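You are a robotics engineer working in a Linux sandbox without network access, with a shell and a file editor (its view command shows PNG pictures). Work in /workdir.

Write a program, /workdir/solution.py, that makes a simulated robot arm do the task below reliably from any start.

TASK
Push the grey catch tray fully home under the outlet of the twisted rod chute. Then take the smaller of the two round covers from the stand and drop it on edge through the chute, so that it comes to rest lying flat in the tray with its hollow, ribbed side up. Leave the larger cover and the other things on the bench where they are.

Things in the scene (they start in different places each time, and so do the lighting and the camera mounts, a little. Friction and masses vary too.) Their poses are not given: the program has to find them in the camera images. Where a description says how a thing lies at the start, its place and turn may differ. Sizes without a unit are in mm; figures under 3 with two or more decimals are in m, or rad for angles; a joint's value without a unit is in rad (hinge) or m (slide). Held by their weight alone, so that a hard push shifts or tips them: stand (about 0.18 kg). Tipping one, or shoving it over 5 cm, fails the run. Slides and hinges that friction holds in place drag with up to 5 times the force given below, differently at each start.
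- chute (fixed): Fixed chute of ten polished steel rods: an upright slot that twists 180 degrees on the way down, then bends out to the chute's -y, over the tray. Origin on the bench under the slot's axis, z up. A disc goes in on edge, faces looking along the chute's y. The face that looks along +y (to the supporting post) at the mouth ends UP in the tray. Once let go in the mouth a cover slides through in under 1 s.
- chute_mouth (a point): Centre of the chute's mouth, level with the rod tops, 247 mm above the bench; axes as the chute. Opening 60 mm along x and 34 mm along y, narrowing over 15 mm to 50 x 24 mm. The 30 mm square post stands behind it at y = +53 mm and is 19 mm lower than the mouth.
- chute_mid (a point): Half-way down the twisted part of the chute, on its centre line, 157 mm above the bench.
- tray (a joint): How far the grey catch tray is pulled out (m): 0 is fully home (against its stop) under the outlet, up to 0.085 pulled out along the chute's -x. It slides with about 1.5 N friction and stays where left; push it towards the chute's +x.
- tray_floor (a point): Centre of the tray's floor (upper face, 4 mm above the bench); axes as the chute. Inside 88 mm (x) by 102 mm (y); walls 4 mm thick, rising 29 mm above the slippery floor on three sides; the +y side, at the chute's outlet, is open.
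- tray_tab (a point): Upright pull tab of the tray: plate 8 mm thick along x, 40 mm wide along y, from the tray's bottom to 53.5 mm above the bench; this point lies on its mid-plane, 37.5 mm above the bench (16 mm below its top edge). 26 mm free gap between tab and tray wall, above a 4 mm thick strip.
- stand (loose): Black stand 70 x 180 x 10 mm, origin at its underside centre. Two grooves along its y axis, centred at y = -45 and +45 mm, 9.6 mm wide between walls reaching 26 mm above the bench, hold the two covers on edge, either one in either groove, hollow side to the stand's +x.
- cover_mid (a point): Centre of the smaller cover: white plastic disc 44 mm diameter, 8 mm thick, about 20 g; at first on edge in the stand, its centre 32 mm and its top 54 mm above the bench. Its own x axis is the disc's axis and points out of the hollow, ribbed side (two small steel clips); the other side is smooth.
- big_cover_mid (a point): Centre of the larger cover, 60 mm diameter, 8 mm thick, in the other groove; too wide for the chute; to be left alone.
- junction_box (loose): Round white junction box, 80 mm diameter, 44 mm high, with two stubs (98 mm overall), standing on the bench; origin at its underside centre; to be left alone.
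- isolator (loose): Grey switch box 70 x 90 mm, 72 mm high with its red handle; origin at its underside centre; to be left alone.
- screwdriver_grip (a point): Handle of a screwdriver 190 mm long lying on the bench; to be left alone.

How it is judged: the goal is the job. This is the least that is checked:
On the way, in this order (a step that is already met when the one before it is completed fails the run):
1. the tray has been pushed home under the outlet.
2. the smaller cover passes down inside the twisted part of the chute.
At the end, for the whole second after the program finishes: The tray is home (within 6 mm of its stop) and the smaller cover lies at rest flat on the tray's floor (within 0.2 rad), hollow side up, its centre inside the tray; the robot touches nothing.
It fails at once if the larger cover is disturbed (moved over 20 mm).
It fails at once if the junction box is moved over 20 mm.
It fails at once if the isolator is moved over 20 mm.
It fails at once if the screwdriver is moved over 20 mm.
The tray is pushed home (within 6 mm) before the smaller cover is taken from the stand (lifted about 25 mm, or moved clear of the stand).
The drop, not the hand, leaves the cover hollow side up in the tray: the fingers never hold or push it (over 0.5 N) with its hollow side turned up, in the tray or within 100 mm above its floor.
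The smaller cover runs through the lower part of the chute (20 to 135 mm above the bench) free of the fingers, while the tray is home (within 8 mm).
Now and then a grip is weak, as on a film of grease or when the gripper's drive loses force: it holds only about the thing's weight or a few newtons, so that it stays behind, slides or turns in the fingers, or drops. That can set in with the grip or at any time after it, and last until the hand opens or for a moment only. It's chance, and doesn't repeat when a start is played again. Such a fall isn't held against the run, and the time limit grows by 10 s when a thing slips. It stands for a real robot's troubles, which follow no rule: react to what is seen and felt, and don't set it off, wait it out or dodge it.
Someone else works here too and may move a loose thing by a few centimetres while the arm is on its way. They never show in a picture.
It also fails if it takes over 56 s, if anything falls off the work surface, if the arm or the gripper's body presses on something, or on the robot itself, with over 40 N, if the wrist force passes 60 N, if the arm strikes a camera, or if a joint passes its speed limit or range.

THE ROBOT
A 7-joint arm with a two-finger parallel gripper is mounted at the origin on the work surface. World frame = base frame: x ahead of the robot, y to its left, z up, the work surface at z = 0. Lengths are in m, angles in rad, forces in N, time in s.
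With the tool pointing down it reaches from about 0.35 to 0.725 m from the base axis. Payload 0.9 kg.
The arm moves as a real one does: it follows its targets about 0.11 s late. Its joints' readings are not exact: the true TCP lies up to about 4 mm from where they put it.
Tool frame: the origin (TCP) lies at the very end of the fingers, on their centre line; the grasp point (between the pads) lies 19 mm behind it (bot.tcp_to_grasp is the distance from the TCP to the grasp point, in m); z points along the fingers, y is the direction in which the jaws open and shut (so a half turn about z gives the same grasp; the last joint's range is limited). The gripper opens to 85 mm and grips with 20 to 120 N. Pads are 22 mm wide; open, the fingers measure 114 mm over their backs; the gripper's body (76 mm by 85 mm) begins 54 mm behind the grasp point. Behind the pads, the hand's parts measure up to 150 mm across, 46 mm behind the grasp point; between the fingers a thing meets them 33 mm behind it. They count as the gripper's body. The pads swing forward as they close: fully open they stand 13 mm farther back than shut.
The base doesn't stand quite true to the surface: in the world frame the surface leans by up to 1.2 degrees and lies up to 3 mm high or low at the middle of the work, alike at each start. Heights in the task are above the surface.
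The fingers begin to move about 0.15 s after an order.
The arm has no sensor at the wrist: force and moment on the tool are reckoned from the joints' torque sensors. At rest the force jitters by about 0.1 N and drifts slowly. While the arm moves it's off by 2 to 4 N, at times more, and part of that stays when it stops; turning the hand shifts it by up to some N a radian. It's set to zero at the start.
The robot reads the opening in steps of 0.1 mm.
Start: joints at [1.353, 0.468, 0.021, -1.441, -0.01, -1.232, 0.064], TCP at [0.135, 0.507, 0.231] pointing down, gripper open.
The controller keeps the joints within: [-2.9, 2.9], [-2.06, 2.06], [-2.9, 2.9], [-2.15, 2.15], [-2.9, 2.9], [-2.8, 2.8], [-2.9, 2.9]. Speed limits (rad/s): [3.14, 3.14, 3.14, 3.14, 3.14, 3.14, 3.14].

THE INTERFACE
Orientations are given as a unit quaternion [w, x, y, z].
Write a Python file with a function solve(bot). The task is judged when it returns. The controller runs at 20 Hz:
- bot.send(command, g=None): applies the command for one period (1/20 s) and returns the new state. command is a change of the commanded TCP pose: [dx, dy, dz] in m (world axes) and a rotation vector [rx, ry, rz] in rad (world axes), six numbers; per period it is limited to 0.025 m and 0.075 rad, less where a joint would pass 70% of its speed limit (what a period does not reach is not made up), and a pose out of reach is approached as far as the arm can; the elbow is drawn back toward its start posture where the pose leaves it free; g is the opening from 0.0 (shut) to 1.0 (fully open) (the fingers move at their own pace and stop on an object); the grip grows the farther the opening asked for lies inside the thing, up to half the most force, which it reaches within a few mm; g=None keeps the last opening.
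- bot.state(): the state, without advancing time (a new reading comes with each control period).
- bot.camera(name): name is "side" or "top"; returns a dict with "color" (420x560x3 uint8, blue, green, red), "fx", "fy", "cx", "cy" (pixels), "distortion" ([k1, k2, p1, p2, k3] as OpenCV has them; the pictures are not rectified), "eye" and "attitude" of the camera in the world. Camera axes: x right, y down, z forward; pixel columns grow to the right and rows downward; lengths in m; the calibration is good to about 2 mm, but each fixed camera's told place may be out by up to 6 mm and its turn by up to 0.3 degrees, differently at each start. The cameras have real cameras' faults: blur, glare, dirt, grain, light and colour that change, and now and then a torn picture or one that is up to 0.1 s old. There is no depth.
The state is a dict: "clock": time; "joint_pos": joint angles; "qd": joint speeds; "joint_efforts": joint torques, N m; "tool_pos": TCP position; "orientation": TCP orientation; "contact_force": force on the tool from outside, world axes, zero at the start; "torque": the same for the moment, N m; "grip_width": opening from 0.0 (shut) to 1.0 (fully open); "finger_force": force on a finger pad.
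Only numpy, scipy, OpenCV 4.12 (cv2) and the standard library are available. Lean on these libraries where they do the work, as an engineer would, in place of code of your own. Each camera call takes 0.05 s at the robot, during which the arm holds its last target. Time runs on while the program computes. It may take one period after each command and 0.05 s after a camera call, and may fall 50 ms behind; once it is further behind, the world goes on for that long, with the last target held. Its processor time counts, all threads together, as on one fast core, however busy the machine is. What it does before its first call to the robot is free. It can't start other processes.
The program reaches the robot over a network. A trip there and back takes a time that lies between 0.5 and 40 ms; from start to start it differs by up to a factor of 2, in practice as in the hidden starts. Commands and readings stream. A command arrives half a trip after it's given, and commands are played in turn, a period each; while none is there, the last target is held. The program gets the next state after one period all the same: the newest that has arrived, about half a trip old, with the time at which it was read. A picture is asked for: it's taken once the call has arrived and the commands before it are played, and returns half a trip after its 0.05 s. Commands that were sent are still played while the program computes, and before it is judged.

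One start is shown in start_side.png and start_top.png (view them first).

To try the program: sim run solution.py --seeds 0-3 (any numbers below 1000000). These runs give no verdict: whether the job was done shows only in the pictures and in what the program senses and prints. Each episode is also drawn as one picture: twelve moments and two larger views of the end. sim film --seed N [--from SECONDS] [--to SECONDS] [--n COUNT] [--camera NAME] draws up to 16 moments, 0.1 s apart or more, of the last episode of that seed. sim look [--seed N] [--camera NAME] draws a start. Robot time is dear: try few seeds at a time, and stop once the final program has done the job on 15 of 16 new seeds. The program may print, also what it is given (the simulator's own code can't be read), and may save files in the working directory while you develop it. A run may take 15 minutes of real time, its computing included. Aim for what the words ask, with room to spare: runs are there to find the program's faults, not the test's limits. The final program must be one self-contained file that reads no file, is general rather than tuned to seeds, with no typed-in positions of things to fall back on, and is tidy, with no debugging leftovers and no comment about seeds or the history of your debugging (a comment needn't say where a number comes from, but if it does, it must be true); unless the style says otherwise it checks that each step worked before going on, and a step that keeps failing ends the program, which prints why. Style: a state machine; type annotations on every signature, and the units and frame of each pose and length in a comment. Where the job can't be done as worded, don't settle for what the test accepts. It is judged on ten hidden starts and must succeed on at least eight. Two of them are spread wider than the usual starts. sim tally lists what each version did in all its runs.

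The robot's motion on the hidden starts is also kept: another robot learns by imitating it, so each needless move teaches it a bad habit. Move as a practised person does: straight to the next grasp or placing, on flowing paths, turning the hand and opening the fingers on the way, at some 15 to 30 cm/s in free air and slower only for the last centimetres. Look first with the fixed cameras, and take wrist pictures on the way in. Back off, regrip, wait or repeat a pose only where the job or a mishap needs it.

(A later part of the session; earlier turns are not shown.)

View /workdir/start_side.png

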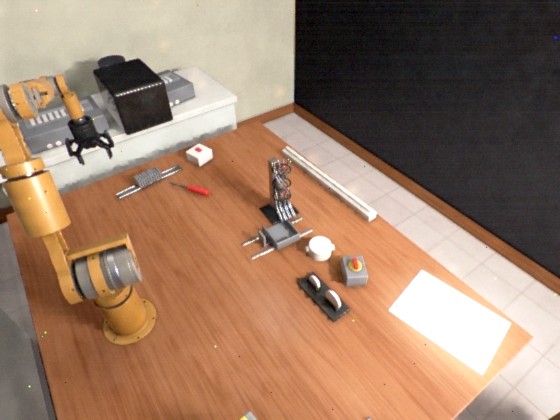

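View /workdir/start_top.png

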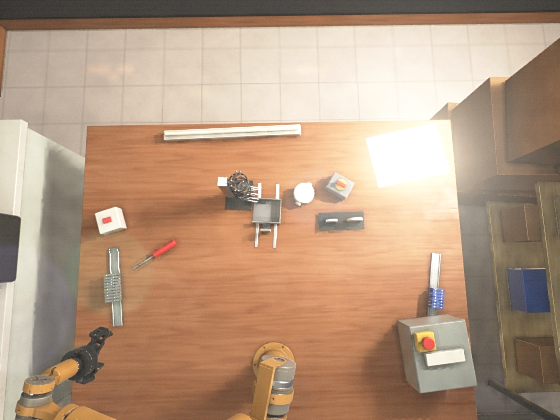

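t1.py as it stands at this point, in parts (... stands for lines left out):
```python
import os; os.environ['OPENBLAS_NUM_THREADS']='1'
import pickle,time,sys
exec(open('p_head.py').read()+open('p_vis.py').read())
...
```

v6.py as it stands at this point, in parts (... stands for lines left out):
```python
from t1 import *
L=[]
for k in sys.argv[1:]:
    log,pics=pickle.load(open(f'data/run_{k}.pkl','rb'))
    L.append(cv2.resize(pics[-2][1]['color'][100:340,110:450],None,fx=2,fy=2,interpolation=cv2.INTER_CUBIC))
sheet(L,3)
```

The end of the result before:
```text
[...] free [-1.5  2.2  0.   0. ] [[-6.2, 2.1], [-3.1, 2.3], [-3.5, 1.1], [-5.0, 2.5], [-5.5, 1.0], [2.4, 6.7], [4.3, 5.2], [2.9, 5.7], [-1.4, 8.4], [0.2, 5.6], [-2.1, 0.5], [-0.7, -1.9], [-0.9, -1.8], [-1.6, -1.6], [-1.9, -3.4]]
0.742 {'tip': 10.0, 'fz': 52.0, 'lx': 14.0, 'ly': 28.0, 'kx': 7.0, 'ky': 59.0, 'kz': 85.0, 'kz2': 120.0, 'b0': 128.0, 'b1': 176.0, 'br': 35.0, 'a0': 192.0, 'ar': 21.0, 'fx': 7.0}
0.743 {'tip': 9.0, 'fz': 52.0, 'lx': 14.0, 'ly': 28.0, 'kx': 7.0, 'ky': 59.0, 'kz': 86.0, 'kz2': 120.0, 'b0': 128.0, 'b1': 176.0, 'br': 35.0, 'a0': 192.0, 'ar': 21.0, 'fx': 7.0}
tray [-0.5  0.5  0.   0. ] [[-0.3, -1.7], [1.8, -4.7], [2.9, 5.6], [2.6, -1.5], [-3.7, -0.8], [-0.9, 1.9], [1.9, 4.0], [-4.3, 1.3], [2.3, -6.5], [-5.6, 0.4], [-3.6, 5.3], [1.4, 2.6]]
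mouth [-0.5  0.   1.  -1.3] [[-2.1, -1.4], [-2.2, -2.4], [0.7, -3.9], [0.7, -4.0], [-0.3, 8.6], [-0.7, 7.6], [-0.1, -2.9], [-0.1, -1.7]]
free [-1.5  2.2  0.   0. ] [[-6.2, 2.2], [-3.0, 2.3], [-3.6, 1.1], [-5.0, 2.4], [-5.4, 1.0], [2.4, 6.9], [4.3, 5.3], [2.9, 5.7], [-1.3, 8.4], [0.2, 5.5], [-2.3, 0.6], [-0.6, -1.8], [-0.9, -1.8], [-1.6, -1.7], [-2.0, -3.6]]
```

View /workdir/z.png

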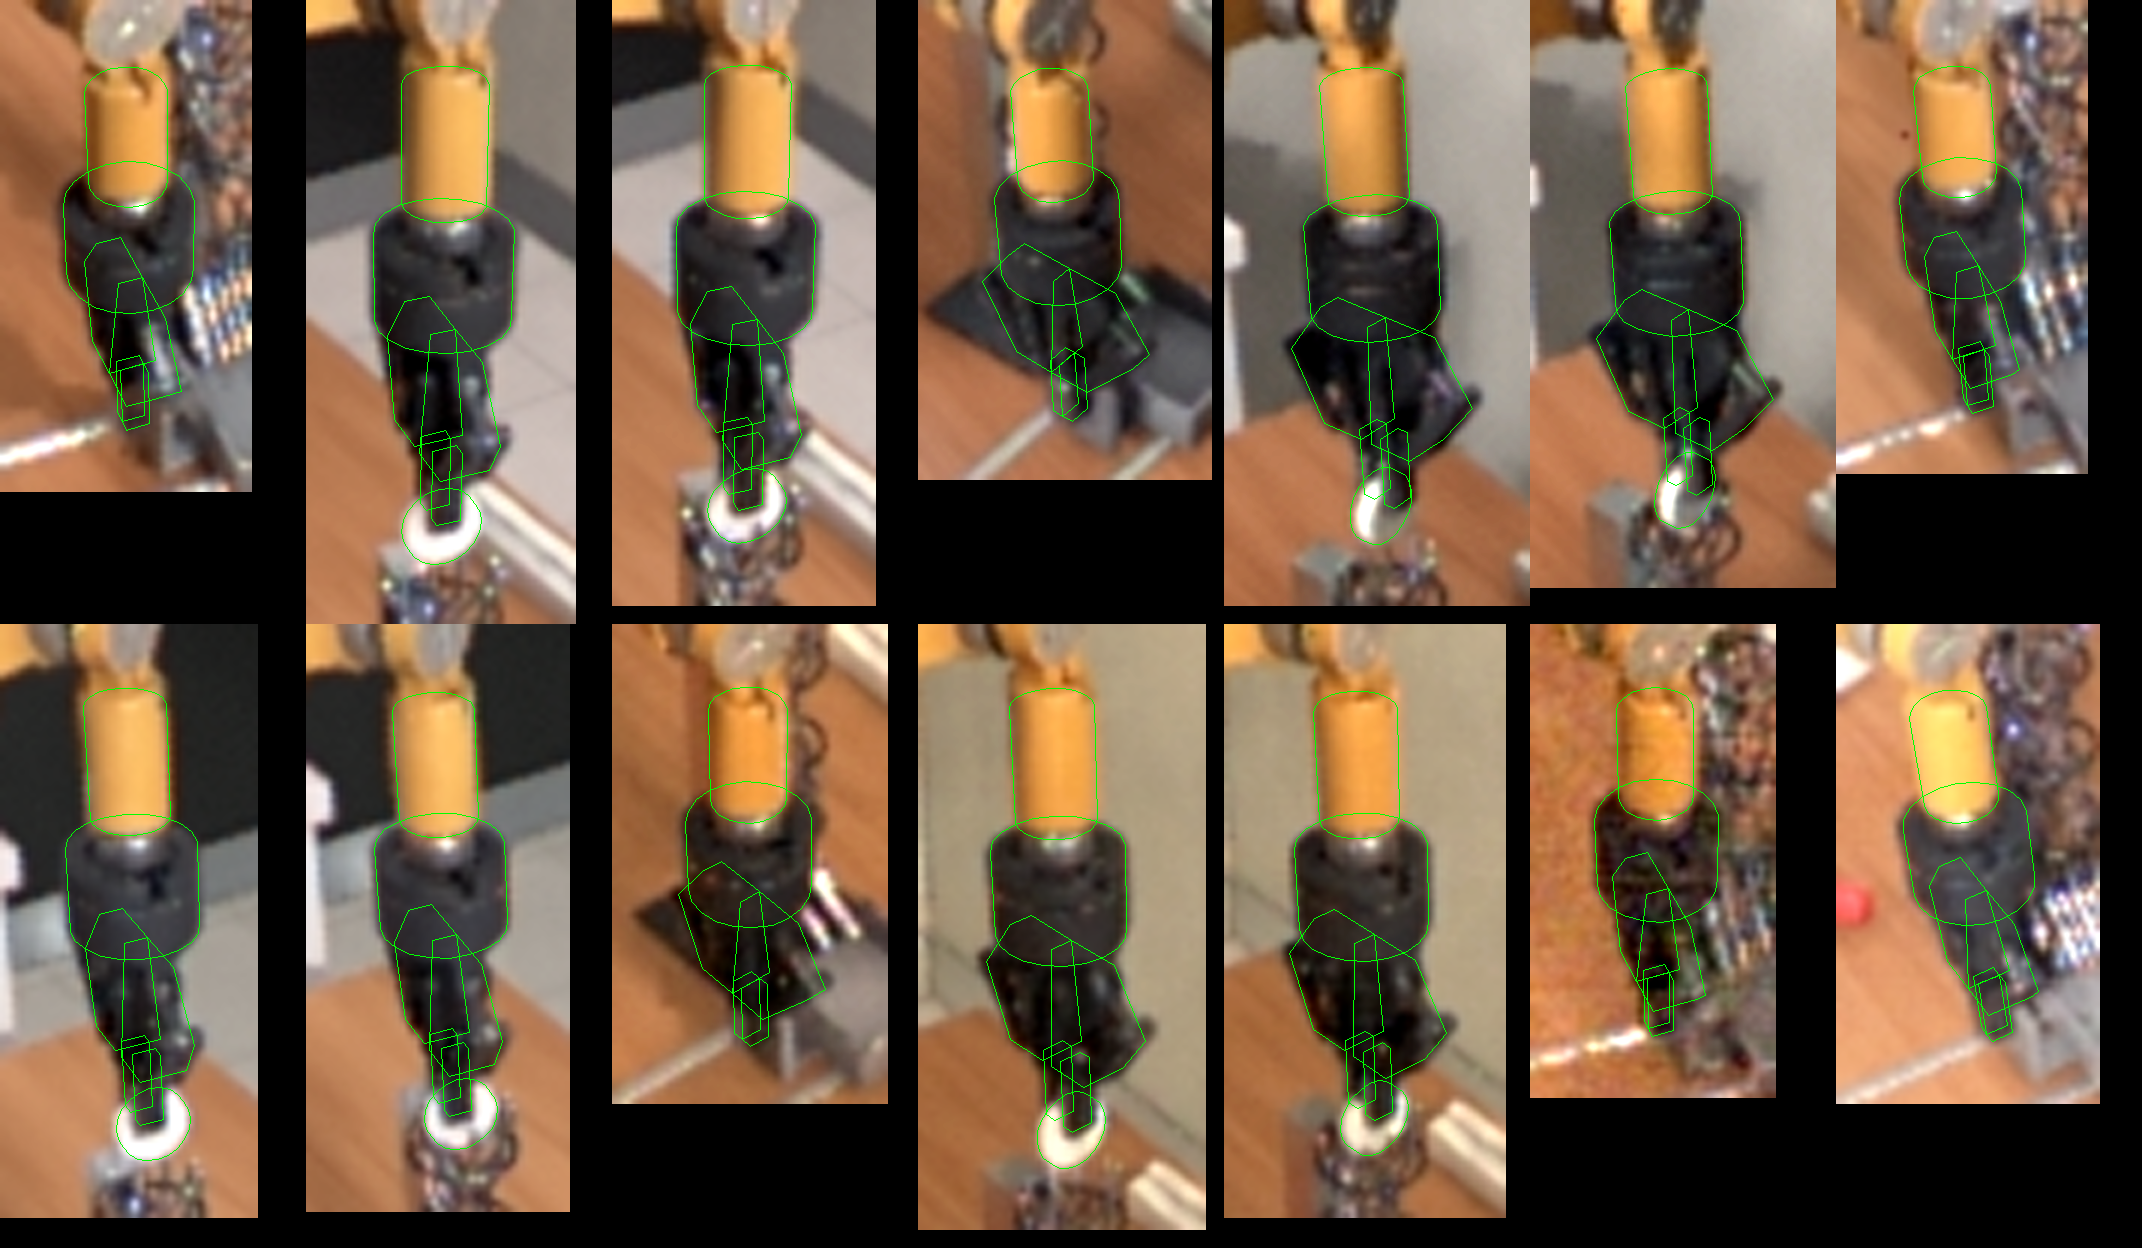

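```bash
cd /workdir; python3 - <<'E'
s=open('p_vis.py').read()
def rep(a,b):
    global s
    assert a in s,a
    s=s.replace(a,b)
rep("BLACK, STEEL, GREY, POST_TOP, RODS, WHITE, FACE, HAND, WRIST = range(9)\nNOTHING = 255",
    "BLACK, STEEL, GREY, POST_TOP, RODS, WHITE, FACE, BIG_WHITE, BIG_FACE, HAND, WRIST, NOTHING = range(12)")
rep("""    for y, z, radius in ((small_y, COVER_HEIGHT, COVER_RADIUS), (big_y, BIG_HEIGHT, BIG_RADIUS)):""",
"""    for y, z, radius, rim, face in ((small_y, COVER_HEIGHT, COVER_RADIUS, WHITE, FACE),
                                    (-small_y, BIG_HEIGHT, BIG_RADIUS, BIG_WHITE, BIG_FACE)):""")
rep("[(corners, WHITE), (corners[:len(corners) // 2], FACE)]","[(corners, rim), (corners[:len(corners) // 2], face)]")
rep('''def stand_parts(small_y: float, big_y: float) -> list[Part]:
    """The stand with the covers' centres at the given y (m), in the stand frame."""''','''def stand_parts(small_y: float) -> list[Part]:
    """The stand and both covers, the smaller in the groove at `small_y` (m), in the stand frame."""''')
rep('''    """World parts for (x, y, yaw, small cover's y, large cover's y; the last two in the stand frame)."""
    return frame_of(values).place(stand_parts(values[3], values[4]))''','''    """World parts for (x, y, yaw, the smaller cover's y in m in the stand frame)."""
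    return frame_of(values).place(stand_parts(values[3]))''')
rep('''    pad = box((-PAD_HALF_WIDTH, PAD_HALF_WIDTH), (y, y + 0.0075), (-0.047, 0.0))
    link = np.vstack([box((-0.014, 0.014), (y, y + 0.024), (-0.047, -0.047)),
                      box((-0.008, 0.008), (0.0, 0.061 + 0.3 * y), (-0.083, -0.083)),
                      box((-0.008, 0.008), (0.0, 0.035), (-0.116, -0.116))])''','''    pad = box((-0.009, 0.009), (y, y + PAD_THICKNESS), (-0.052, -0.003))
    link = np.vstack([box((-0.014, 0.014), (y, y + 0.028), (-0.052, -0.052)),
                      box((-0.007, 0.007), (0.0, 0.059 + 0.3 * y), (-0.086, -0.086)),
                      box((-0.007, 0.007), (0.0, 0.035), (-0.120, -0.120))])''')
rep("-0.150), (0.0","-0.152), (0.0");rep("-0.218","-0.222")
rep('"""The hand with its jaws `opening` (m) apart and what it holds, in the tool frame.','"""The hand as it shows in a picture, jaws `opening` (m) apart, and what it holds, in the tool frame.')
a=s.index('def find_stand')
s=s[:a]+'''def find_stand(views: list[View], where: Array, hidden: Optional[list[Part]] = None) -> list[Fit]:
    """Search a mask of the plan grid for the stand; one fit of `stand_model` for each view."""
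    yaws = np.arange(-1.5, 1.58, 0.1)  # of the stand's two like-looking turns, the one with +x ahead
    kernels = [footprint([stand_parts(GROOVE_Y)[0][0]], yaw, 29) for yaw in yaws]
    scores = []
    for view in views:
        dark = np.clip(0.9 - view.light, 0.0, 0.5) + np.clip(view.grey, 0.0, 0.2)
        if hidden:
            window = view.window(hidden, 4)
            dark[window][view.mask(hidden, window, 3)] = 0.2
        plan = view.plan(dark, 0.01)
        scores.append(np.array([cv2.filter2D(plan, -1, kernel) * where for kernel in kernels]))
    spots = best_spots(scores, yaws)
    orders = [[fit(view, stand_model, np.append(spot, y), STAND_STEPS, 5, hidden) for view, spot in zip(views, spots)]
              for y in (-GROOVE_Y, GROOVE_Y)]
    return max(orders, key=lambda fits: sum(f.quality for f in fits))


def find_lying_cover(views: list[View], where: Array, befores: Sequence[View] = ()) -> tuple[Array, float]:
    """The best white disc of the cover's size in a mask of the plan grid: world x, y (m) and contrast.

    Discs that already show in `befores` do not count.
    """
    kernel = footprint([disc((0.0, 0.0, 0.0), (0.0, 0.0, 1.0), COVER_RADIUS - CELL / 2, 0.0)], 0.0, 10)
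    floor = 1.0 if befores else 0.3  # dark surroundings lend no contrast on the open bench

    def contrast(view: View) -> Array:
        return cv2.filter2D(view.plan(np.log(np.maximum(view.white, floor)), 0.006), -1, kernel)

    scores = np.array([contrast(view) for view in views])
    for score, before in zip(scores, befores):
        score -= np.maximum(contrast(before), 0.0)
    score = scores.mean(0) * where
    cell = np.unravel_index(np.argmax(score), score.shape)
    return PLAN[cell][:2], float(score[cell])


def hollow_side_up(views: list[View], fits: list[Fit]) -> Optional[bool]:
    """Whether a lying cover shows the dark spots of its ribs and clips; None if all is glare."""
    depths = []
    for view, seen in zip(views, fits):
        face = [(disc(on_bench(*seen.values) + 0.5 * COVER_THICKNESS * UP, UP, 0.0165, 0.0), WHITE)]
        window = view.window(face, 8)
        inside = view.render(face, window)[..., 0] > 0.5
        grey = cv2.GaussianBlur(view.image[window].mean(2).astype(np.float32), (3, 3), 0.5)
        spots = cv2.morphologyEx(grey, cv2.MORPH_BLACKHAT, cv2.getStructuringElement(cv2.MORPH_ELLIPSE, (5, 5)))
        if inside.sum() > 10 and grey[inside].mean() < 254.5:
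            depths.append(np.sort(spots[inside])[-4:].mean() / grey[inside].mean())
    return bool(max(depths) > 0.04) if depths else None


def crossing(views: list[View], points: list[Array]) -> Array:
    """The world point (m) nearest to the lines of sight from each camera to its point (m)."""
    rows = [view.across(point) for view, point in zip(views, points)]
    return np.linalg.lstsq(np.vstack(rows), np.hstack([r @ p for r, p in zip(rows, points)]), rcond=None)[0]


def may_be_solid(views: list[View], points: Array, cover: list[Part]) -> Array:
    """Which world points (m) no camera sees against bare wood or the cover."""
    solid = np.ones(len(points), bool)
    for view in views:
        covered = (np.abs(view.grey) > 0.1) | (view.light < 0.4) | (view.image.min(2) > 235)
        covered = cv2.dilate(cv2.medianBlur(covered.astype(np.uint8), 3), np.ones((3, 3), np.uint8))
        window = view.window(cover, 5)
        covered[window][view.mask(cover, window, 3)] = 0
        cols, rows = np.clip(np.round(view.project(points)).astype(int), 0, np.array(covered.shape[::-1]) - 1).T
        solid &= covered[rows, cols] > 0
    return solid
'''
rep('''def find_chute(''','''def lying_model(values: Array) -> list[Part]:
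    """World parts of the smaller cover lying flat, for (x, y, height of its centre above the bench in m)."""
    return [(disc(on_bench(*values), UP, COVER_RADIUS, COVER_THICKNESS), WHITE)]


def find_chute(''')
rep('''def chute_model(''','''CHUTE_STEPS = (0.0015, 0.0015, 0.012, 0.002)  # m, m, rad, m
STAND_STEPS = (0.0015, 0.0015, 0.025, 0.0)  # m, m, rad, m
LYING_STEPS = (0.0015, 0.0015, 0.0)  # m


def chute_model(''')
rep("start, (0.0015, 0.0015, 0.012, 0.002), 8","start, CHUTE_STEPS, 8")
rep('''    def window(self''','''    def resighted(self, point: Array, eye_error: Array) -> Array:
        """Where a point (m) seen at a known height really is, given the eye's further error (m)."""
        ray = point - self.eye
        return point + eye_error - ray * (eye_error @ UP) / (ray @ UP)

    def window(self''')
open('p_vis.py','w').write(s)

s=open('p_head.py').read()
rep("PAD_HALF_WIDTH = 0.011  # m, along tool x","PAD_HALF_WIDTH, PAD_THICKNESS = 0.011, 0.0075  # m, along tool x and y")
rep("TRAY_FLOOR = 0.004  # m above the bench","TRAY_HALF = (0.044, 0.051)  # m, chute frame: half the tray's inside along x and y\nTRAY_FLOOR = 0.004  # m above the bench")
open('p_head.py','w').write(s)

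s=open('p_arm.py').read()
rep("TURN_RATE = 1.3  # rad/s","""TURN_RATE = 1.3  # rad/s

# The arm's build, fitted to its joint and TCP readings.
SHOULDER = np.array([0.0, 0.0, 0.255])  # m, world frame
WRIST_CENTRE = np.array([0.0, 0.0, -0.302])  # m, tool frame
UPPER_ARM, FOREARM = 0.441, 0.343  # m
NEAREST, FARTHEST = 0.375, 0.745  # m from shoulder to wrist, clear of the elbow's limits""")
a=s.index('def within_reach');b=s.index('def trajectory')
s=s[:a]+'''def within_reach(pose: Pose, axis: Array) -> Pose:
    """The TCP pose, leaned about a world axis as little as keeps the wrist within reach."""
    leans = np.array(sorted(np.linspace(-0.6, 0.6, 61), key=abs))
    turns = Rotation.from_rotvec(leans[:, None] * axis) * pose.r
    stretch = np.linalg.norm(pose.p + turns.apply(WRIST_CENTRE) - SHOULDER, axis=1)
    return Pose(pose.p, turns[int(np.argmin(np.maximum(stretch, FARTHEST)))])


def strain(start: Pose, end: Pose) -> float:
    """Roughly how far (rad) the joints leave their easy range between two TCP poses; 0 if not."""
    share = np.linspace(0.0, 1.0, 12)[:, None]
    turns = Rotation.from_rotvec(share * (end.r * start.r.inv()).as_rotvec()) * start.r
    wrist = start.p + share * (end.p - start.p) + turns.apply(WRIST_CENTRE) - SHOULDER
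    stretch = np.linalg.norm(wrist, axis=1)
    elbow = np.arccos(np.clip((stretch ** 2 - UPPER_ARM ** 2 - FOREARM ** 2) / (2 * UPPER_ARM * FOREARM), -1, 1))
    pitch = np.arccos(wrist[:, 2] / stretch) + np.arctan2(UPPER_ARM * np.sin(elbow),
                                                          FOREARM + UPPER_ARM * np.cos(elbow))
    forearm = Rotation.from_euler("ZY", np.column_stack([np.arctan2(wrist[:, 1], wrist[:, 0]), pitch]))
    roll, bend, spin = (forearm.inv() * turns * Rotation.from_euler("z", np.pi)).as_euler("ZYZ").T
    excess = [np.abs(roll) - 2.2, np.abs(spin) - 2.5, 0.4 - bend, bend - 2.3,
              10.0 * (NEAREST + 0.03 - stretch[[0, -1]]), 10.0 * (stretch[[0, -1]] - FARTHEST - 0.01)]
    return float(sum(max(values.max(), 0.0) for values in excess))


def round_the_base(start: Array, end: Array) -> Array:
    """A world point (m) above everything on the bench, on the way between two others (m)."""
    middle = 0.5 * (start + end)[:2]
    return np.append(middle * max(1.0, 0.45 / np.linalg.norm(middle)), 0.30)


'''+s[b:]
rep('''    return [Pose(p, r) for p, r in zip(positions, turns)]''','''    wrist = positions + turns.apply(WRIST_CENTRE) - SHOULDER
    least = np.sqrt(np.maximum(NEAREST ** 2 - wrist[:, 2:] ** 2, 0.0))
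    positions[:, :2] += wrist[:, :2] * np.maximum(least / np.linalg.norm(wrist[:, :2], axis=1, keepdims=True) - 1, 0)
    return [Pose(p, r) for p, r in zip(positions, turns)]''')
rep('''    The hand turns to `end` between the two corners numbered in `turning`; the start is corner 0.''','''    The hand turns to `end` between the two corners numbered in `turning`; the start is corner 0.
    Where the path comes too near the base for the elbow, it is bowed outward.''')
a=s.index('    def settle');b=s.index('    def pressing')
s=s[:a]+'''    def settle(self) -> bool:
        """Let the arm catch up; if it could not follow, go on from where it is and return False."""
        def arrived() -> bool:
            pose = self.pose
            return np.linalg.norm(pose.p - self.target.p) < 0.0015 and (pose.r * self.target.r.inv()).magnitude() < 0.02

        if self.hold(0.6, until=arrived):
            return True
        self.target = self.pose
        return False

    def yield_to(self, direction: Array, clearance: float) -> None:
        """End a push along a world direction at once, standing `clearance` (m) back from the contact."""
        ahead = (self.target.p - self.pose.p) @ direction
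        self.step(Pose(self.target.p - (ahead + clearance) * direction, self.target.r))

    def grip(self, width: float) -> bool:
        """Close the jaws; True if they hold something about `width` (m) wide, and firmly."""
        self.hold(1.2, 0.0, until=lambda: self.state["finger_force"] > 15.0 or self.opening < 0.5 * width)
        self.hold(0.1)
        return abs(self.opening - width + 0.001) < 0.004 and self.state["finger_force"] > 10.0

'''+s[b:]
open('p_arm.py','w').write(s)
E
cat > p_job.py <<'E'


# ---------------------------------------------------------------------------- the job

PUSH_HEIGHT = 0.032  # m, TCP above the bench while it pushes the tab
PUSH_X = TAB_FACE_X - PAD_HALF_WIDTH  # m, chute frame: the TCP with the tray at its stop
PINCH_HEIGHT = 0.033  # m, TCP above the bench when it takes the cover from the stand
FACE_OPENING, RIM_OPENING = 0.040, 0.060  # m, jaws before a grip on the cover's faces or on its rim
RIM_TILT = np.pi / 4  # rad; tilting as far the other way then stands a lying cover on edge
HOVER = 0.036  # m, the TCP above its release point when the last picture is taken
POOR_FIT = 0.35  # fits of less quality are not believed


class Step(Enum):
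    """The states of the job."""

    SURVEY = auto()
    REACH_TAB = auto()
    SEAT_TRAY = auto()
    APPROACH = auto()
    PINCH = auto()
    CARRY = auto()
    RELEASE = auto()
    CHECK = auto()
    LOST = auto()
    SEARCH = auto()
    PICK_UP = auto()
    DONE = auto()


MOST_VISITS = 5


class GiveUp(Exception):
    """The job cannot be finished; the text says why."""


@dataclass
class Grip:
    """How the cover sits in the hand."""

    centre: Array  # m, tool frame
    hollow: Array  # unit vector out of the hollow side, tool frame
    leading: Array  # unit vector to the edge that enters the chute first, tool frame
    width: float  # m between the pads

    @property
    def on_faces(self) -> bool:
        """True for a grip on the cover's faces, False for one across its rim."""
        return self.width < COVER_RADIUS


def pad_setback(opening: float) -> float:
    """About how far (m) the pads stand behind the TCP at an opening (m)."""
    return 0.013 * (opening / MAX_OPENING) ** 2.6


def belief(fits: Sequence[Fit], trust: Sequence[float]) -> Array:
    """Weights that sum to 1 for the cameras' fits, by their quality and the trust put in each."""
    weights = np.array([max(f.quality - POOR_FIT, 1e-3) for f in fits]) * trust
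    return weights / weights.sum()


class Job:
    """The state machine: each step acts, checks what it did and names the next step."""

    first: list[View]  # the survey's top and side views
    chute_fits: list[Fit]  # in those views
    stand: Fit  # as the side camera last saw it, with its told position
    grip: Grip
    pick: Pose  # TCP pose that grips a lying cover

    def __init__(self, bot: Any) -> None:
        self.bot = bot
        self.arm = Arm(bot)
        self.lookout = self.arm.pose  # here the arm hides nothing from either camera
        self.eye_error = np.zeros(3)  # m, world frame: the side camera's true less its told position
        self.side_trust = 1.0  # weight of the side camera against the top one
        self.stop: Optional[Array] = None  # m, world frame: the TCP when the tray met its stop
        self.let_go_in_mouth = False
        self.trouble = ""

    def run(self) -> None:
        """Run the steps until the job is done or one of them keeps failing."""
        step, visits = Step.SURVEY, dict.fromkeys(Step, 0)
        try:
            while step is not Step.DONE:
                visits[step] += 1
                if visits[step] > MOST_VISITS:
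                    raise GiveUp(f"{step.name} keeps failing: {self.trouble}")
                step = getattr(self, step.name.lower())()
        except GiveUp as reason:
            print(f"Stopped: {reason}")

    def after(self, trouble: str, step: Step) -> Step:
        """Report a mishap and name the step that deals with it."""
        self.trouble = trouble
        print(f"{self.arm.state['clock']:.1f} s: {trouble}")
        return step

    # ------------------------------------------------------------------------ what is where

    def look(self, name: str, count: int = 1) -> View:
        """Take pictures with one camera."""
        view = View([self.bot.camera(name) for _ in range(count)])
        self.arm.state = self.bot.state()
        return view

    def side_point(self, point: Array) -> Array:
        """A point (m) found by the side camera at a known height, less that camera's error."""
        return self.first[1].resighted(point, self.eye_error)

    def chute_at(self, height: float = 0.0) -> Pose:
        """The chute frame raised by `height` (m), from both cameras and the tray's stop."""
        top, side = (frame_of(f.values).at((0.0, 0.0, height)) for f in self.chute_fits)
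        yaw = belief(self.chute_fits, (3.0, 1.0)) @ [f.values[2] for f in self.chute_fits]
        frame = Pose(belief(self.chute_fits, (1.0, self.side_trust)) @ [top, self.side_point(side)],
                     frame_of(np.array([0.0, 0.0, yaw])).r)
        if self.stop is not None:
            frame.p = frame.at((frame.local(self.stop)[0] - PUSH_X, 0.0, 0.0))
        return frame

    def in_tray(self, points: Array, margin: float = 0.0) -> Array:
        """Which world points (m) lie over the inside of the tray at home, `margin` (m) from its walls."""
        offset = self.chute_at().local(points)[..., :2] - (0.0, TRAY_Y)
        return np.all(np.abs(offset) < np.array(TRAY_HALF) - margin, axis=-1)

    def sight_hand(self, view: View, cover: Optional[Array] = None) -> Optional[Array]:
        """Learn the side camera's error from the resting hand.

        Given about where a pinched cover's centre is (m, tool frame), returns where it is seen.
        """
        tcp = self.arm.pose
        across, near = view.across(tcp.p), np.sign(tcp.local(view.eye)[1])

        def model(values: Array) -> list[Part]:
            held = [] if cover is None else [
                (disc((values[2], 0.0, values[3]), (0.0, 1.0, 0.0), COVER_RADIUS, COVER_THICKNESS), WHITE)]
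            return Pose(tcp.p + values[:2] @ across, tcp.r).place(hand_parts(COVER_THICKNESS * len(held), near, held))

        start = np.append(-across @ self.eye_error, [] if cover is None else cover[::2])
        seen = fit(view, model, start, [0.0015] * len(start), 8, before=self.first[1])
        if seen.quality < POOR_FIT or np.linalg.norm(seen.values[:2]) > 0.018:
            return None
        self.eye_error, self.side_trust = -seen.values[:2] @ across, 8.0
        if cover is None or seen.light[WHITE] < 2.0 * seen.light[HAND] or np.abs(seen.values[2:]).max() > 0.024:
            return None
        return np.array([seen.values[2], 0.0, seen.values[3]])

    def sight_stand(self, view: View) -> bool:
        """Follow the stand, which may have been moved; True if the smaller cover stands in it."""
        hand = self.arm.pose.place(hand_parts(self.arm.opening))
        last = self.stand
        seen = fit(view, stand_model, last.values, STAND_STEPS, 4, hand)
        if seen.quality < 0.75 * last.quality or np.linalg.norm(seen.values[:2] - last.values[:2]) > 0.004:
            nearby = np.linalg.norm(PLAN[..., :2] - last.values[:2], axis=2) < 0.09
            found = find_stand([view], nearby, hand, (last.values[3],))[0]
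            seen = max(seen, found, key=lambda f: f.quality)
        if seen.quality < POOR_FIT:
            return False
        self.stand = seen
        return max(seen.light[WHITE], seen.light[FACE]) > 0.5 * max(seen.light[BIG_WHITE], seen.light[BIG_FACE])

    def pinch_pose(self) -> Pose:
        """The TCP pose that pinches the cover in the stand, with tool y along the stand's -x."""
        spot = self.stand.values
        return Pose(self.side_point(frame_of(spot).at((0.0, spot[3], PINCH_HEIGHT))),
                    pointing_down(spot[2] - np.pi / 2))

    def release_pose(self, grip: Grip) -> Pose:
        """The TCP pose with the cover on edge in the mouth, hollow side to the post, fingers clear."""
        mouth = self.chute_at(MOUTH_HEIGHT)
        to_post = mouth.r.apply([0.0, 1.0, 0.0])
        turn = Rotation.align_vectors([to_post, -UP], [grip.hollow, grip.leading])[0]
        turn = within_reach(Pose(mouth.p + (HOVER + 0.025) * UP, turn), to_post).r
        span = 0.5 * grip.width + PAD_THICKNESS + 0.005
        tips = box((-PAD_HALF_WIDTH, PAD_HALF_WIDTH), (-span, span), (0.0, 0.0))
        height = max(0.005 - (turn.apply(tips - grip.centre) @ UP).min(), 0.003)
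        return Pose(mouth.p + height * UP - turn.apply(grip.centre), turn)

    def plan_pick(self, views: list[View], cover: Array, hollow_up: bool) -> None:
        """Choose the freest easy way to grip a lying cover (its centre, m) across the rim."""
        width = 2 * COVER_RADIUS
        half = RIM_OPENING / 2 + PAD_THICKNESS + 0.002
        xs, ys, zs = (np.linspace(-1.0, 1.0, n) for n in (3, 9, 5))
        hand = np.array([(0.012 * x, side * half, -0.025 + 0.025 * z) for x in xs for z in zs for side in (-1, 1)]
                        + [(0.018 * x, 0.075 * y, -0.080 + 0.020 * z) for x in xs for y in ys for z in zs[::2]]
                        + [(0.042 * x, 0.042 * y, -0.100 + 0.027 * z) for x in xs for y in ys[::2] for z in zs[::2]])
        options = []
        for flip, yaw in itertools.product((0.0, np.pi), np.arange(-np.pi, np.pi, np.pi / 12)):
            level = pointing_down(yaw)
            tilted = level * Rotation.from_euler("y", RIM_TILT)
            corner = tilted.apply([-PAD_HALF_WIDTH, 0.0, -pad_setback(width)])
            pose = Pose(cover - 0.003 * UP - corner, tilted * Rotation.from_euler("z", flip))
            options.append((pose, Grip(pose.local(cover), pose.r.inv().apply(UP if hollow_up else -UP),
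                                       pose.r.inv().apply(level.apply([1.0, 0.0, 0.0])), width)))

        points = np.vstack([pose.at(hand) for pose, _ in options])
        local = self.chute_at().local(points)
        solid = may_be_solid(views, points, [(disc(cover, UP, COVER_RADIUS, COVER_THICKNESS), WHITE)])
        solid &= (local[:, 2] < 0.08) & ~self.in_tray(points, 0.002)
        solid &= ~(self.in_tray(points, -0.012) & (local[:, 2] > 0.038))
        solid |= (np.abs(local[:, 0]) < 0.05) & (np.abs(local[:, 1] - 0.012) < 0.068)
        blocked = solid.reshape(len(options), -1).sum(1)
        beside = np.concatenate([np.roll(b, 1) + np.roll(b, -1) for b in np.split(blocked, 2)])
        effort = np.array([(pose.r * self.lookout.r.inv()).magnitude() for pose, _ in options])
        awkward = np.array([strain(self.lookout, pose) + strain(pose, self.release_pose(grip))
                            for pose, grip in options])
        self.pick, self.grip = options[int(np.argmin(blocked + 0.2 * beside + 0.5 * effort + 30.0 * awkward))]

    # ------------------------------------------------------------------------ steps

    def survey(self) -> Step:
        """Find the chute, the tray and the stand with both cameras."""
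        self.first = [self.look("top", 3), self.look("side", 3)]
        self.chute_fits = find_chute(self.first)
        if max(f.quality for f in self.chute_fits) < POOR_FIT:
            return self.after("the chute is not seen", Step.SURVEY)
        self.stand = find_stand(self.first, np.linalg.norm(PLAN - self.chute_at().p, axis=2) > 0.17)[1]
        if self.stand.quality < POOR_FIT:
            return self.after("the stand is not seen", Step.SURVEY)
        return Step.REACH_TAB

    def reach_tab(self) -> Step:
        """Come down behind the tab with the fingers shut and push the tray nearly home."""
        chute = self.chute_at()
        touch = PUSH_X - max(belief(self.chute_fits, (1.0, 1.0)) @ [f.values[3] for f in self.chute_fits], 0.0)
        inward = chute.r.apply([1.0, 0.0, 0.0])
        legs = [(chute.at((touch - 0.042, TRAY_Y, 0.075)), FAST),
                (chute.at((touch - 0.027, TRAY_Y, PUSH_HEIGHT)), 0.15),
                (chute.at((PUSH_X - 0.013, TRAY_Y, PUSH_HEIGHT)), GENTLE)]
        if self.arm.move(legs, chute.r * Rotation.from_euler("x", np.pi), (0, 1), 0.0, self.arm.pressing(inward, 22.0)):
            self.arm.yield_to(inward, 0.004)
            self.arm.hold(0.3)
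        return Step.SEAT_TRAY

    def seat_tray(self) -> Step:
        """Feel for the tray's stop, and check that it is where the side camera puts it."""
        arm, last_stop = self.arm, self.stop
        self.stop = None
        chute = self.chute_at()
        inward = chute.r.apply([1.0, 0.0, 0.0])
        felt = arm.move([(chute.at((PUSH_X + 0.014, TRAY_Y, PUSH_HEIGHT)), CREEP)], until=arm.pressing(inward, 10.0))
        stop = arm.pose.p
        arm.yield_to(inward, 0.003)
        arm.hold(0.1)
        view = self.look("side")
        self.sight_hand(view)
        short = PUSH_X - self.chute_at().local(stop)[0]
        if not felt:
            return self.after("the tray's stop was not felt", Step.SEAT_TRAY)
        self.stop = stop
        same_again = last_stop is not None and np.linalg.norm(stop - last_stop) < 0.0015
        if short > (0.010 if same_again else 0.004):
            return self.after(f"the tray stopped {short * 1000:.0f} mm short of home", Step.SEAT_TRAY)
        self.sight_stand(view)
        return Step.APPROACH

    def approach(self) -> Step:
        """Go to just above the cover in the stand and see that it is still there."""
        arm, pinch = self.arm, self.pinch_pose()
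        here = arm.target.p
        above = (pinch.p + 0.05 * UP, 0.15)
        if np.linalg.norm((pinch.p - here)[:2]) < 0.1:
            arm.move([above], pinch.r, opening=FACE_OPENING)
        else:
            if here[2] < 0.08:
                clear = here + self.chute_at().r.apply([-0.012, 0.0, 0.085])
            else:
                clear = round_the_base(here, pinch.p) if here[1] > self.chute_at().p[1] else 0.5 * (here + pinch.p + 0.09 * UP)
            arm.move([(clear, FAST), (pinch.p + 0.09 * UP, FAST), above], pinch.r, (int(here[2] < 0.08), 2), FACE_OPENING)
        if not self.sight_stand(self.look("side")):
            return self.after("the smaller cover is not seen in the stand", Step.SEARCH)
        if np.linalg.norm(self.pinch_pose().p - pinch.p) > 0.008:
            return self.after("the stand has been moved", Step.APPROACH)
        return Step.PINCH

    def pinch(self) -> Step:
        """Pinch the cover's faces above the groove."""
        arm, pinch = self.arm, self.pinch_pose()
        if arm.move([(pinch.p + 0.028 * UP, 0.12), (pinch.p, GENTLE)], pinch.r, until=arm.pressing(-UP, 10.0)):
            arm.yield_to(-UP, 0.005)
            return self.after("the fingers met something above the stand", Step.APPROACH)
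        if not arm.grip(COVER_THICKNESS):
            arm.hold(0.4, FACE_OPENING)
            return self.after("no firm grip on the cover", Step.APPROACH)
        self.grip = Grip(np.array([0.0, 0.0, PINCH_HEIGHT - COVER_HEIGHT]), np.array([0.0, -1.0, 0.0]),
                         np.array([0.0, 0.0, 1.0]), COVER_THICKNESS)
        return Step.CARRY

    def slipped(self) -> bool:
        """Whether the jaws have closed past the cover."""
        return self.arm.opening < self.grip.width - 0.0055

    def carry(self) -> Step:
        """Bring the cover above the mouth, coming in from the robot's side, and see how it hangs."""
        arm, mouth, release = self.arm, self.chute_at(MOUTH_HEIGHT), self.release_pose(self.grip)
        self.let_go_in_mouth = False
        here, hover = arm.target.p, release.p + HOVER * UP
        distance = np.linalg.norm((hover - here)[:2])
        if distance < 0.03 and here[2] > mouth.p[2]:
            legs, turning = [(hover, GENTLE)], (0, 1)
        else:
            lift = 0.08 if self.grip.on_faces else 0.14 if distance > 0.25 else hover[2] + 0.03 - here[2]
            way_in = hover + mouth.r.apply([-0.09, -0.07, 0.025])
            legs, turning = [(here + lift * UP, 0.2), (way_in, FAST), (hover, 0.2)], (1, 3)
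        if arm.move(legs, release.r, turning, until=self.slipped):
            self.let_go_in_mouth = np.linalg.norm(mouth.local(arm.pose.p)[:2]) < 0.015
            return self.after("the cover slipped out on the way", Step.CHECK if self.let_go_in_mouth else Step.LOST)
        if not arm.settle():
            return self.after("the arm fell short of the mouth", Step.CARRY)
        if self.grip.on_faces and not self.slipped():
            seen = self.sight_hand(self.look("side"), self.grip.centre)
            if seen is not None:
                shift = seen - self.grip.centre
                self.grip.centre += shift - np.clip(shift, -0.002, 0.002)  # shading accounts for 2 mm
        return Step.RELEASE

    def release(self) -> Step:
        """Lower the cover into the mouth and let go."""
        arm, release = self.arm, self.release_pose(self.grip)
        self.let_go_in_mouth = True
        if self.slipped():
            return self.after("the cover slipped out over the mouth", Step.CHECK)
        legs = [(release.p + 0.6 * HOVER * UP, GENTLE), (release.p, 0.06)]
        if arm.move(legs, release.r, until=arm.pressing(-UP, 9.0)):
            arm.yield_to(-UP, 0.005)
            return self.after("the cover met the rods", Step.CARRY)
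        arm.settle()
        arm.hold(0.35, self.grip.width + 0.02)
        return Step.CHECK

    def check(self) -> Step:
        """Draw back from the mouth and look for the cover in the tray."""
        arm = self.arm
        arm.move([(arm.target.p + self.chute_at().r.apply([-0.04, 0.0, 0.04]), 0.15)])
        for _ in range(2):
            arm.hold(0.5)
            views = [self.look("top"), self.look("side")]
            xy, contrast = find_lying_cover(views, self.in_tray(PLAN, 0.008))
            if contrast > TRAY_CONTRAST:
                fits = [fit(view, lying_model, np.append(xy, 2 * TRAY_FLOOR), LYING_STEPS) for view in views]
                if hollow_side_up(views, fits):
                    print("Done: the cover lies in the tray, hollow side up.")
                    return Step.DONE
        return self.after("the cover is not seen hollow side up in the tray", Step.SEARCH)

    def lost(self) -> Step:
        """See whether a lost cover stayed in the stand."""
        self.arm.hold(0.3, FACE_OPENING)
        return Step.APPROACH if self.sight_stand(self.look("side")) else Step.SEARCH

    def search(self) -> Step:
        """Clear the cameras' view, find the cover and plan how to take it."""
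        arm, here = self.arm, self.arm.target.p
        if np.linalg.norm(here - self.lookout.p) > 0.02:
            rise = [(here + (0.14 - here[2]) * UP, 0.2)] if here[2] < 0.11 else []
            legs = rise + [(round_the_base(here, self.lookout.p), FAST), (self.lookout.p, FAST)]
            arm.move(legs, self.lookout.r, (len(rise), len(legs)), RIM_OPENING)
        arm.settle()
        views = [self.look("top", 3), self.look("side", 3)]
        if self.sight_stand(views[1]):
            return Step.APPROACH
        views[1].eye += self.eye_error
        views[0].eye += self.chute_at().p - frame_of(self.chute_fits[0].values).p
        xy, contrast = find_lying_cover(views, self.in_tray(PLAN, 0.008))
        in_tray = contrast > TRAY_CONTRAST
        if not in_tray:
            xy, contrast = find_lying_cover(views, np.linalg.norm(PLAN, axis=2) > 0.2, self.first)
            if contrast < BENCH_CONTRAST:
                return self.after("the cover is not seen in the stand, in the tray or on the bench", Step.SEARCH)
        height = 0.5 * COVER_THICKNESS + TRAY_FLOOR * in_tray
        fits = [fit(view, lying_model, np.append(xy, height), LYING_STEPS, 10) for view in views]
        hollow_up = hollow_side_up(views, fits)
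        if in_tray and hollow_up is not False:
            if not self.let_go_in_mouth:
                raise GiveUp("the cover fell into the tray past the chute, and may not be handled there hollow side up")
            print("Done: the cover lies in the tray" + (", hollow side up." if hollow_up else "; glare hides its face."))
            return Step.DONE
        points = [on_bench(*f.values) for f in fits]
        cover, raised = belief(fits, (1.0, 1.0)) @ points, crossing(views, points)
        if not in_tray and min(f.quality for f in fits) > POOR_FIT and (raised - cover) @ UP > 0.005:
            cover = raised
        self.plan_pick(views, cover, bool(hollow_up))
        return Step.PICK_UP

    def pick_up(self) -> Step:
        """Grip a lying cover across its rim, finding its height by touch."""
        arm, pick = self.arm, self.pick
        lift = 0.30 if np.linalg.norm((pick.p - self.chute_at().p)[:2]) < 0.25 else 0.16
        legs = [(round_the_base(arm.target.p, pick.p), FAST), (pick.p + lift * UP, FAST), (pick.p + 0.085 * UP, FAST)]
        arm.move(legs, pick.r, (0, 2), RIM_OPENING)
        if not arm.settle():
            arm.move([(pick.p + 0.085 * UP, 0.15)], pick.r)
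            if not arm.settle():
                return self.after("the lying cover is out of reach", Step.SEARCH)
        if arm.move([(pick.p + 0.007 * UP, 0.07)], until=arm.pressing(-UP, 10.0)):
            arm.yield_to(-UP, 0.01)
            return self.after("the hand met something beside the cover", Step.SEARCH)
        swing = (pad_setback(RIM_OPENING) - pad_setback(self.grip.width)) * np.cos(RIM_TILT)  # m, pads' drop on closing
        arm.move([(pick.p - 0.009 * UP, 0.7 * CREEP)], until=arm.pressing(-UP, 4.0))
        arm.yield_to(-UP, swing + 0.001)
        if not arm.grip(self.grip.width):
            arm.hold(0.4, RIM_OPENING)
            return self.after("no firm grip on the lying cover", Step.SEARCH)
        return Step.CARRY


def solve(bot: Any) -> None:
    """Do the job with the robot `bot`."""
    Job(bot).run()
E
python3 - <<'E'
def sub(f,*prs):
    s=open(f).read()
    for a,b in prs:
        assert a in s,a
        s=s.replace(a,b)
    open(f,'w').write(s)
sub('p_head.py',("MOUTH = np.array([0.0, 0.0, 0.247])  # m, chute frame","MOUTH_HEIGHT = 0.247  # m above the bench"))
sub('p_vis.py',('''shots: list[dict[str, Any]], eye_error: Array) -> None:
        """`eye_error` (m, world frame) is added to the camera's told position."""''','shots: list[dict[str, Any]]) -> None:'),
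('np.asarray(shot["eye"]) + eye_error','np.array(shot["eye"], float)  # m, world frame'),
('hidden: Optional[list[Part]] = None) -> list[Fit]:','hidden: Optional[list[Part]] = None,\n               grooves: Sequence[float] = (-GROOVE_Y, GROOVE_Y)) -> list[Fit]:'),
('for y in (-GROOVE_Y, GROOVE_Y)]','for y in grooves]'),
('''for the stand; one fit of `stand_model` for each view."""''','''for the stand; one fit of `stand_model` for each view.

    `grooves` are the places (y in m, stand frame) where the smaller cover may be.
    """'''))
sub('p_job.py',("POOR_FIT = 0.35  # fits of less quality are not believed","POOR_FIT = 0.35  # fits of less quality are not believed\nTRAY_CONTRAST, BENCH_CONTRAST = 0.15, 0.15  # least contrast of a cover in the tray and on the bench"))
E
cat > t6.py <<'E'
import os; os.environ['OPENBLAS_NUM_THREADS']='1'
import pickle,time,sys
exec(open('solution.py').read())
np.set_printoptions(suppress=True,precision=3,linewidth=200)
def sheet(L,n,name='z.png'):
    h=max(i.shape[0] for i in L);w=max(i.shape[1] for i in L);o=np.zeros((h*((len(L)+n-1)//n),w*n,3),'u1')
    for j,i in enumerate(L): o[j//n*h:j//n*h+i.shape[0],j%n*w:j%n*w+i.shape[1]]=i
    cv2.imwrite(name,o)
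class Fake:
    def __init__(s,pics): s.p=pics;s.i=0;s.s=pics[0][2]
    def state(s): return s.s
    def camera(s,n): c=s.p[s.i];s.i+=1;s.s=c[2];assert c[0]==n;return c[1]
def depth(view,seen):
        face = [(disc(on_bench(*seen.values) + 0.5 * COVER_THICKNESS * UP, UP, 0.0165, 0.0), WHITE)]
        window = view.window(face, 8)
        inside = view.render(face, window)[..., 0] > 0.5
        grey = cv2.GaussianBlur(view.image[window].mean(2).astype(np.float32), (3, 3), 0.5)
        spots = cv2.morphologyEx(grey, cv2.MORPH_BLACKHAT, cv2.getStructuringElement(cv2.MORPH_ELLIPSE, (5, 5)))
        return round(float(np.sort(spots[inside])[-4:].mean() / grey[inside].mean()),3),round(float(grey[inside].mean()),1)
if __name__=='__main__':
  L=[]
  for k in '347978 330118 341456 354469 331117 340221 367344 327186 362136 340403 366746 336900'.split():
    log,pics=pickle.load(open(f'data/run_{k}.pkl','rb')); b=Fake(pics); J=Job(b); J.survey()
    v=J.look('side'); J.sight_hand(v); res=J.chute_at().local(J.arm.pose.p)[0]-PUSH_X; a=J.sight_stand(v)
    v=J.look('side'); s0=J.stand; a2=J.sight_stand(v); s1=J.stand
    rr=[]
    for ang in range(0,360,60):
        J.stand=Fit(s1.values+[.04*np.cos(np.radians(ang)),.04*np.sin(np.radians(ang)),.2*np.sin(ang),0],s1.quality,{}); t=time.time(); ok=J.sight_stand(v); rr.append((int(ok),round(float(np.linalg.norm((J.stand.values-s1.values)[:2])*1000),1)))
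    J.stand=s1
    print(k,'res',round(res*1000,1),a,a2,round(s1.quality,2),rr,round(time.time()-t,2),'q4min',round(min(l[2]['joint_pos'][3] for l in log),2))
    g=lambda n:[p[1] for p in pics if p[0]==n]; J.arm.state=pics[-1][2]
    V=[View(g(n)[-4:-1]) for n in('top','side')]; st=J.sight_stand(V[1]); li={k:round(x,2) for k,x in J.stand.light.items()}
    V[1].eye+=J.eye_error;V[0].eye+=J.chute_at().p-frame_of(J.chute_fits[0].values).p
    xy,c=find_lying_cover(V,J.in_tray(PLAN,.008)); c2=0
    if c<.15: xy,c2=find_lying_cover(V,np.linalg.norm(PLAN,axis=2)>.2,J.first)
    F=[fit(v,lying_model,np.r_[xy,.004+.004*(c>.15)],LYING_STEPS,10) for v in V]; P=[on_bench(*f.values) for f in F]
    print('    seated',st,li,'tray',round(c,2),'bench',round(c2,2),hollow_side_up(V,F),[depth(v,f) for v,f in zip(V,F)],(P[0]-P[1])*1000,round((crossing(V,P)-P[0])@UP*1000,1))
    if c<.15 or k=='366746':
      for hu in(False,True):
        t=time.time();J.plan_pick(V,P[0],hu); R=J.release_pose(J.grip); print('      plan',round(time.time()-t,2),round(strain(J.lookout,J.pick),2),round(strain(J.pick,R),2),J.chute_at(.247).local(R.at(J.grip.centre)),R.r.apply([0,0,1]))
        im=cv2.resize(V[0].image[100:340,130:430],None,fx=1.6,fy=1.6)
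        for c_,_ in J.pick.place(hand_parts(.06)): cv2.polylines(im,[cv2.convexHull(((V[0].project(c_)-(130,100))*1.6).astype('i4'))],True,(0,255,0))
        L.append(im)
  sheet(L,4)
E
sh mk.sh; python3 t6.py
```

View /workdir/z.png

```text
347978 res 0.7 True True 0.77 [(1, 0.3), (1, 0.3), (1, 0.3), (1, 0.3), (1, 0.3), (1, 0.3)] 0.21 q4min -1.96
    seated False {0: 0.44, 5: 0.47, 6: 0.18, 7: 2.37, 8: 0.81} tray 0.3 bench 0 True [(0.077, 164.3), (0.112, 180.0)] [ 7.192 -8.105  0.088] 6.5
330118 res -2.0 True True 0.84 [(1, 0.2), (1, 0.2), (1, 0.2), (1, 0.2), (1, 0.2), (1, 0.2)] 0.21 q4min -1.88
    seated False {0: 0.43, 5: 0.37, 6: 0.28, 7: 1.95, 8: 1.92} tray 0.44 bench 0 True [(0.238, 220.5), (0.167, 126.8)] [-1.559  1.711 -0.019] -1.3
341456 res -1.1 True True 0.84 [(1, 0.0), (1, 0.0), (1, 0.0), (1, 0.0), (1, 0.0), (1, 0.0)] 0.21 q4min -1.83
    seated False {0: 0.45, 5: 0.47, 6: 0.14, 7: 2.22, 8: 1.04} tray 0.46 bench 0 True [(0.147, 203.2), (0.147, 212.2)] [-0.812 -4.278 -0.02 ] 5.2
354469 res -0.8 True True 0.73 [(1, 0.1), (1, 0.1), (1, 0.1), (1, 0.1), (1, 0.1), (1, 0.1)] 0.22 q4min -1.84
    seated False {0: 0.49, 5: 0.57, 6: 0.09, 7: 2.65, 8: 0.92} tray 0.31 bench 0 True [(0.124, 195.9), (0.035, 177.6)] [  1.672 -10.094   0.004] 10.4
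331117 res 1.6 True True 0.65 [(1, 0.0), (1, 0.0), (1, 0.0), (1, 0.0), (1, 0.0), (1, 0.0)] 0.19 q4min -1.91
    seated False {0: 0.36, 5: 0.49, 6: 0.2, 7: 2.18, 8: 1.36} tray 0.18 bench 0 True [(0.022, 146.5), (0.057, 106.5)] [-0.835  5.85  -0.   ] -6.7
340221 res 0.2 True True 0.9 [(1, 0.0), (1, 0.0), (1, 0.0), (1, 0.0), (1, 0.0), (1, 0.0)] 0.2 q4min -1.94
    seated False {0: 0.49, 5: 0.38, 6: 0.33, 7: 1.36, 8: 1.5} tray 0.14 bench 0.46 None [(0.0, 255.0), (0.0, 255.0)] [-1.795 -1.205 -0.028] 2.2
      plan 0.06 0.0 0.0 [ 0.    -0.     0.022] [ 0.053  0.707 -0.705]
      plan 0.06 0.0 0.0 [0.    0.    0.028] [ 0.094 -0.712 -0.696]
367344 res -0.7 True True 0.72 [(1, 0.4), (1, 0.4), (1, 0.4), (1, 0.4), (1, 0.4), (1, 0.4)] 0.21 q4min -2.0
    seated False {0: 0.28, 5: 0.48, 6: 0.12, 7: 2.49, 8: 0.64} tray 0.34 bench 0 True [(0.043, 161.4), (0.026, 58.6)] [-4.089 -4.141 -0.068] 6.4
327186 res 1.3 True True 0.82 [(1, 0.1), (1, 0.1), (1, 0.1), (1, 0.1), (1, 0.1), (1, 0.1)] 0.21 q4min -1.86
    seated False {0: 0.59, 5: 0.63, 6: 0.24, 7: 1.8, 8: 0.85} tray 0.19 bench 0 False [(0.034, 139.4), (0.035, 161.1)] [ 8.16  18.998  0.156] -25.1
362136 res 1.0 True True 0.85 [(1, 0.2), (1, 0.2), (1, 0.2), (1, 0.2), (1, 0.2), (1, 0.2)] 0.21 q4min -2.05
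    seated False {0: 0.54, 5: 0.58, 6: 0.3, 7: 1.62, 8: 0.79} tray 0.21 bench 0 True [(0.07, 133.2), (0.001, 206.6)] [0.901 0.176 0.013] -0.6
340403 res 0.6 True True 0.87 [(1, 0.1), (1, 0.1), (1, 0.1), (1, 0.1), (1, 0.1), (1, 0.1)] 0.2 q4min -2.02
    seated False {0: 0.61, 5: 0.46, 6: 0.37, 7: 1.68, 8: 0.79} tray 0.13 bench 0.43 None [(0.0, 255.0), (0.0, 254.8)] [-1.253 -2.977 -0.024] 4.3
      plan 0.06 0.0 0.0 [ 0.    -0.     0.022] [ 0.127  0.699 -0.704]
      plan 0.06 0.0 0.0 [ 0.    -0.     0.022] [-0.107 -0.696 -0.71 ]
366746 res 2.1 True True 0.87 [(1, 11.3), (1, 11.3), (1, 11.3), (1, 11.3), (1, 11.3), (1, 11.3)] 0.22 q4min -1.94
    seated False {0: 0.54, 5: 0.42, 6: 0.28, 7: 2.08, 8: 1.09} tray 0.45 bench 0 True [(0.195, 230.5), (0.115, 193.7)] [-1.59  -4.856 -0.033] 6.4
      plan 0.05 0.0 0.0 [ 0.    -0.     0.022] [ 0.101  0.703 -0.704]
      plan 0.06 0.0 0.0 [-0.    0.    0.03] [ 0.086 -0.721 -0.687]
336900 res 1.7 True True 0.88 [(1, 0.4), (1, 0.4), (1, 0.4), (1, 0.4), (1, 0.4), (1, 0.4)] 0.21 q4min -1.86
    seated False {0: 0.58, 5: 0.62, 6: 0.39, 7: 1.51, 8: 1.35} tray 0.09 bench 0.29 None [(0.0, 255.0), (0.0, 255.0)] [-4.543  5.698 -0.054] -4.8
      plan 0.05 0.0 0.0 [0.    0.    0.022] [ 0.133  0.698 -0.704]
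      plan 0.05 0.0 0.0 [0.    0.    0.038] [ 0.256 -0.76  -0.597]
```

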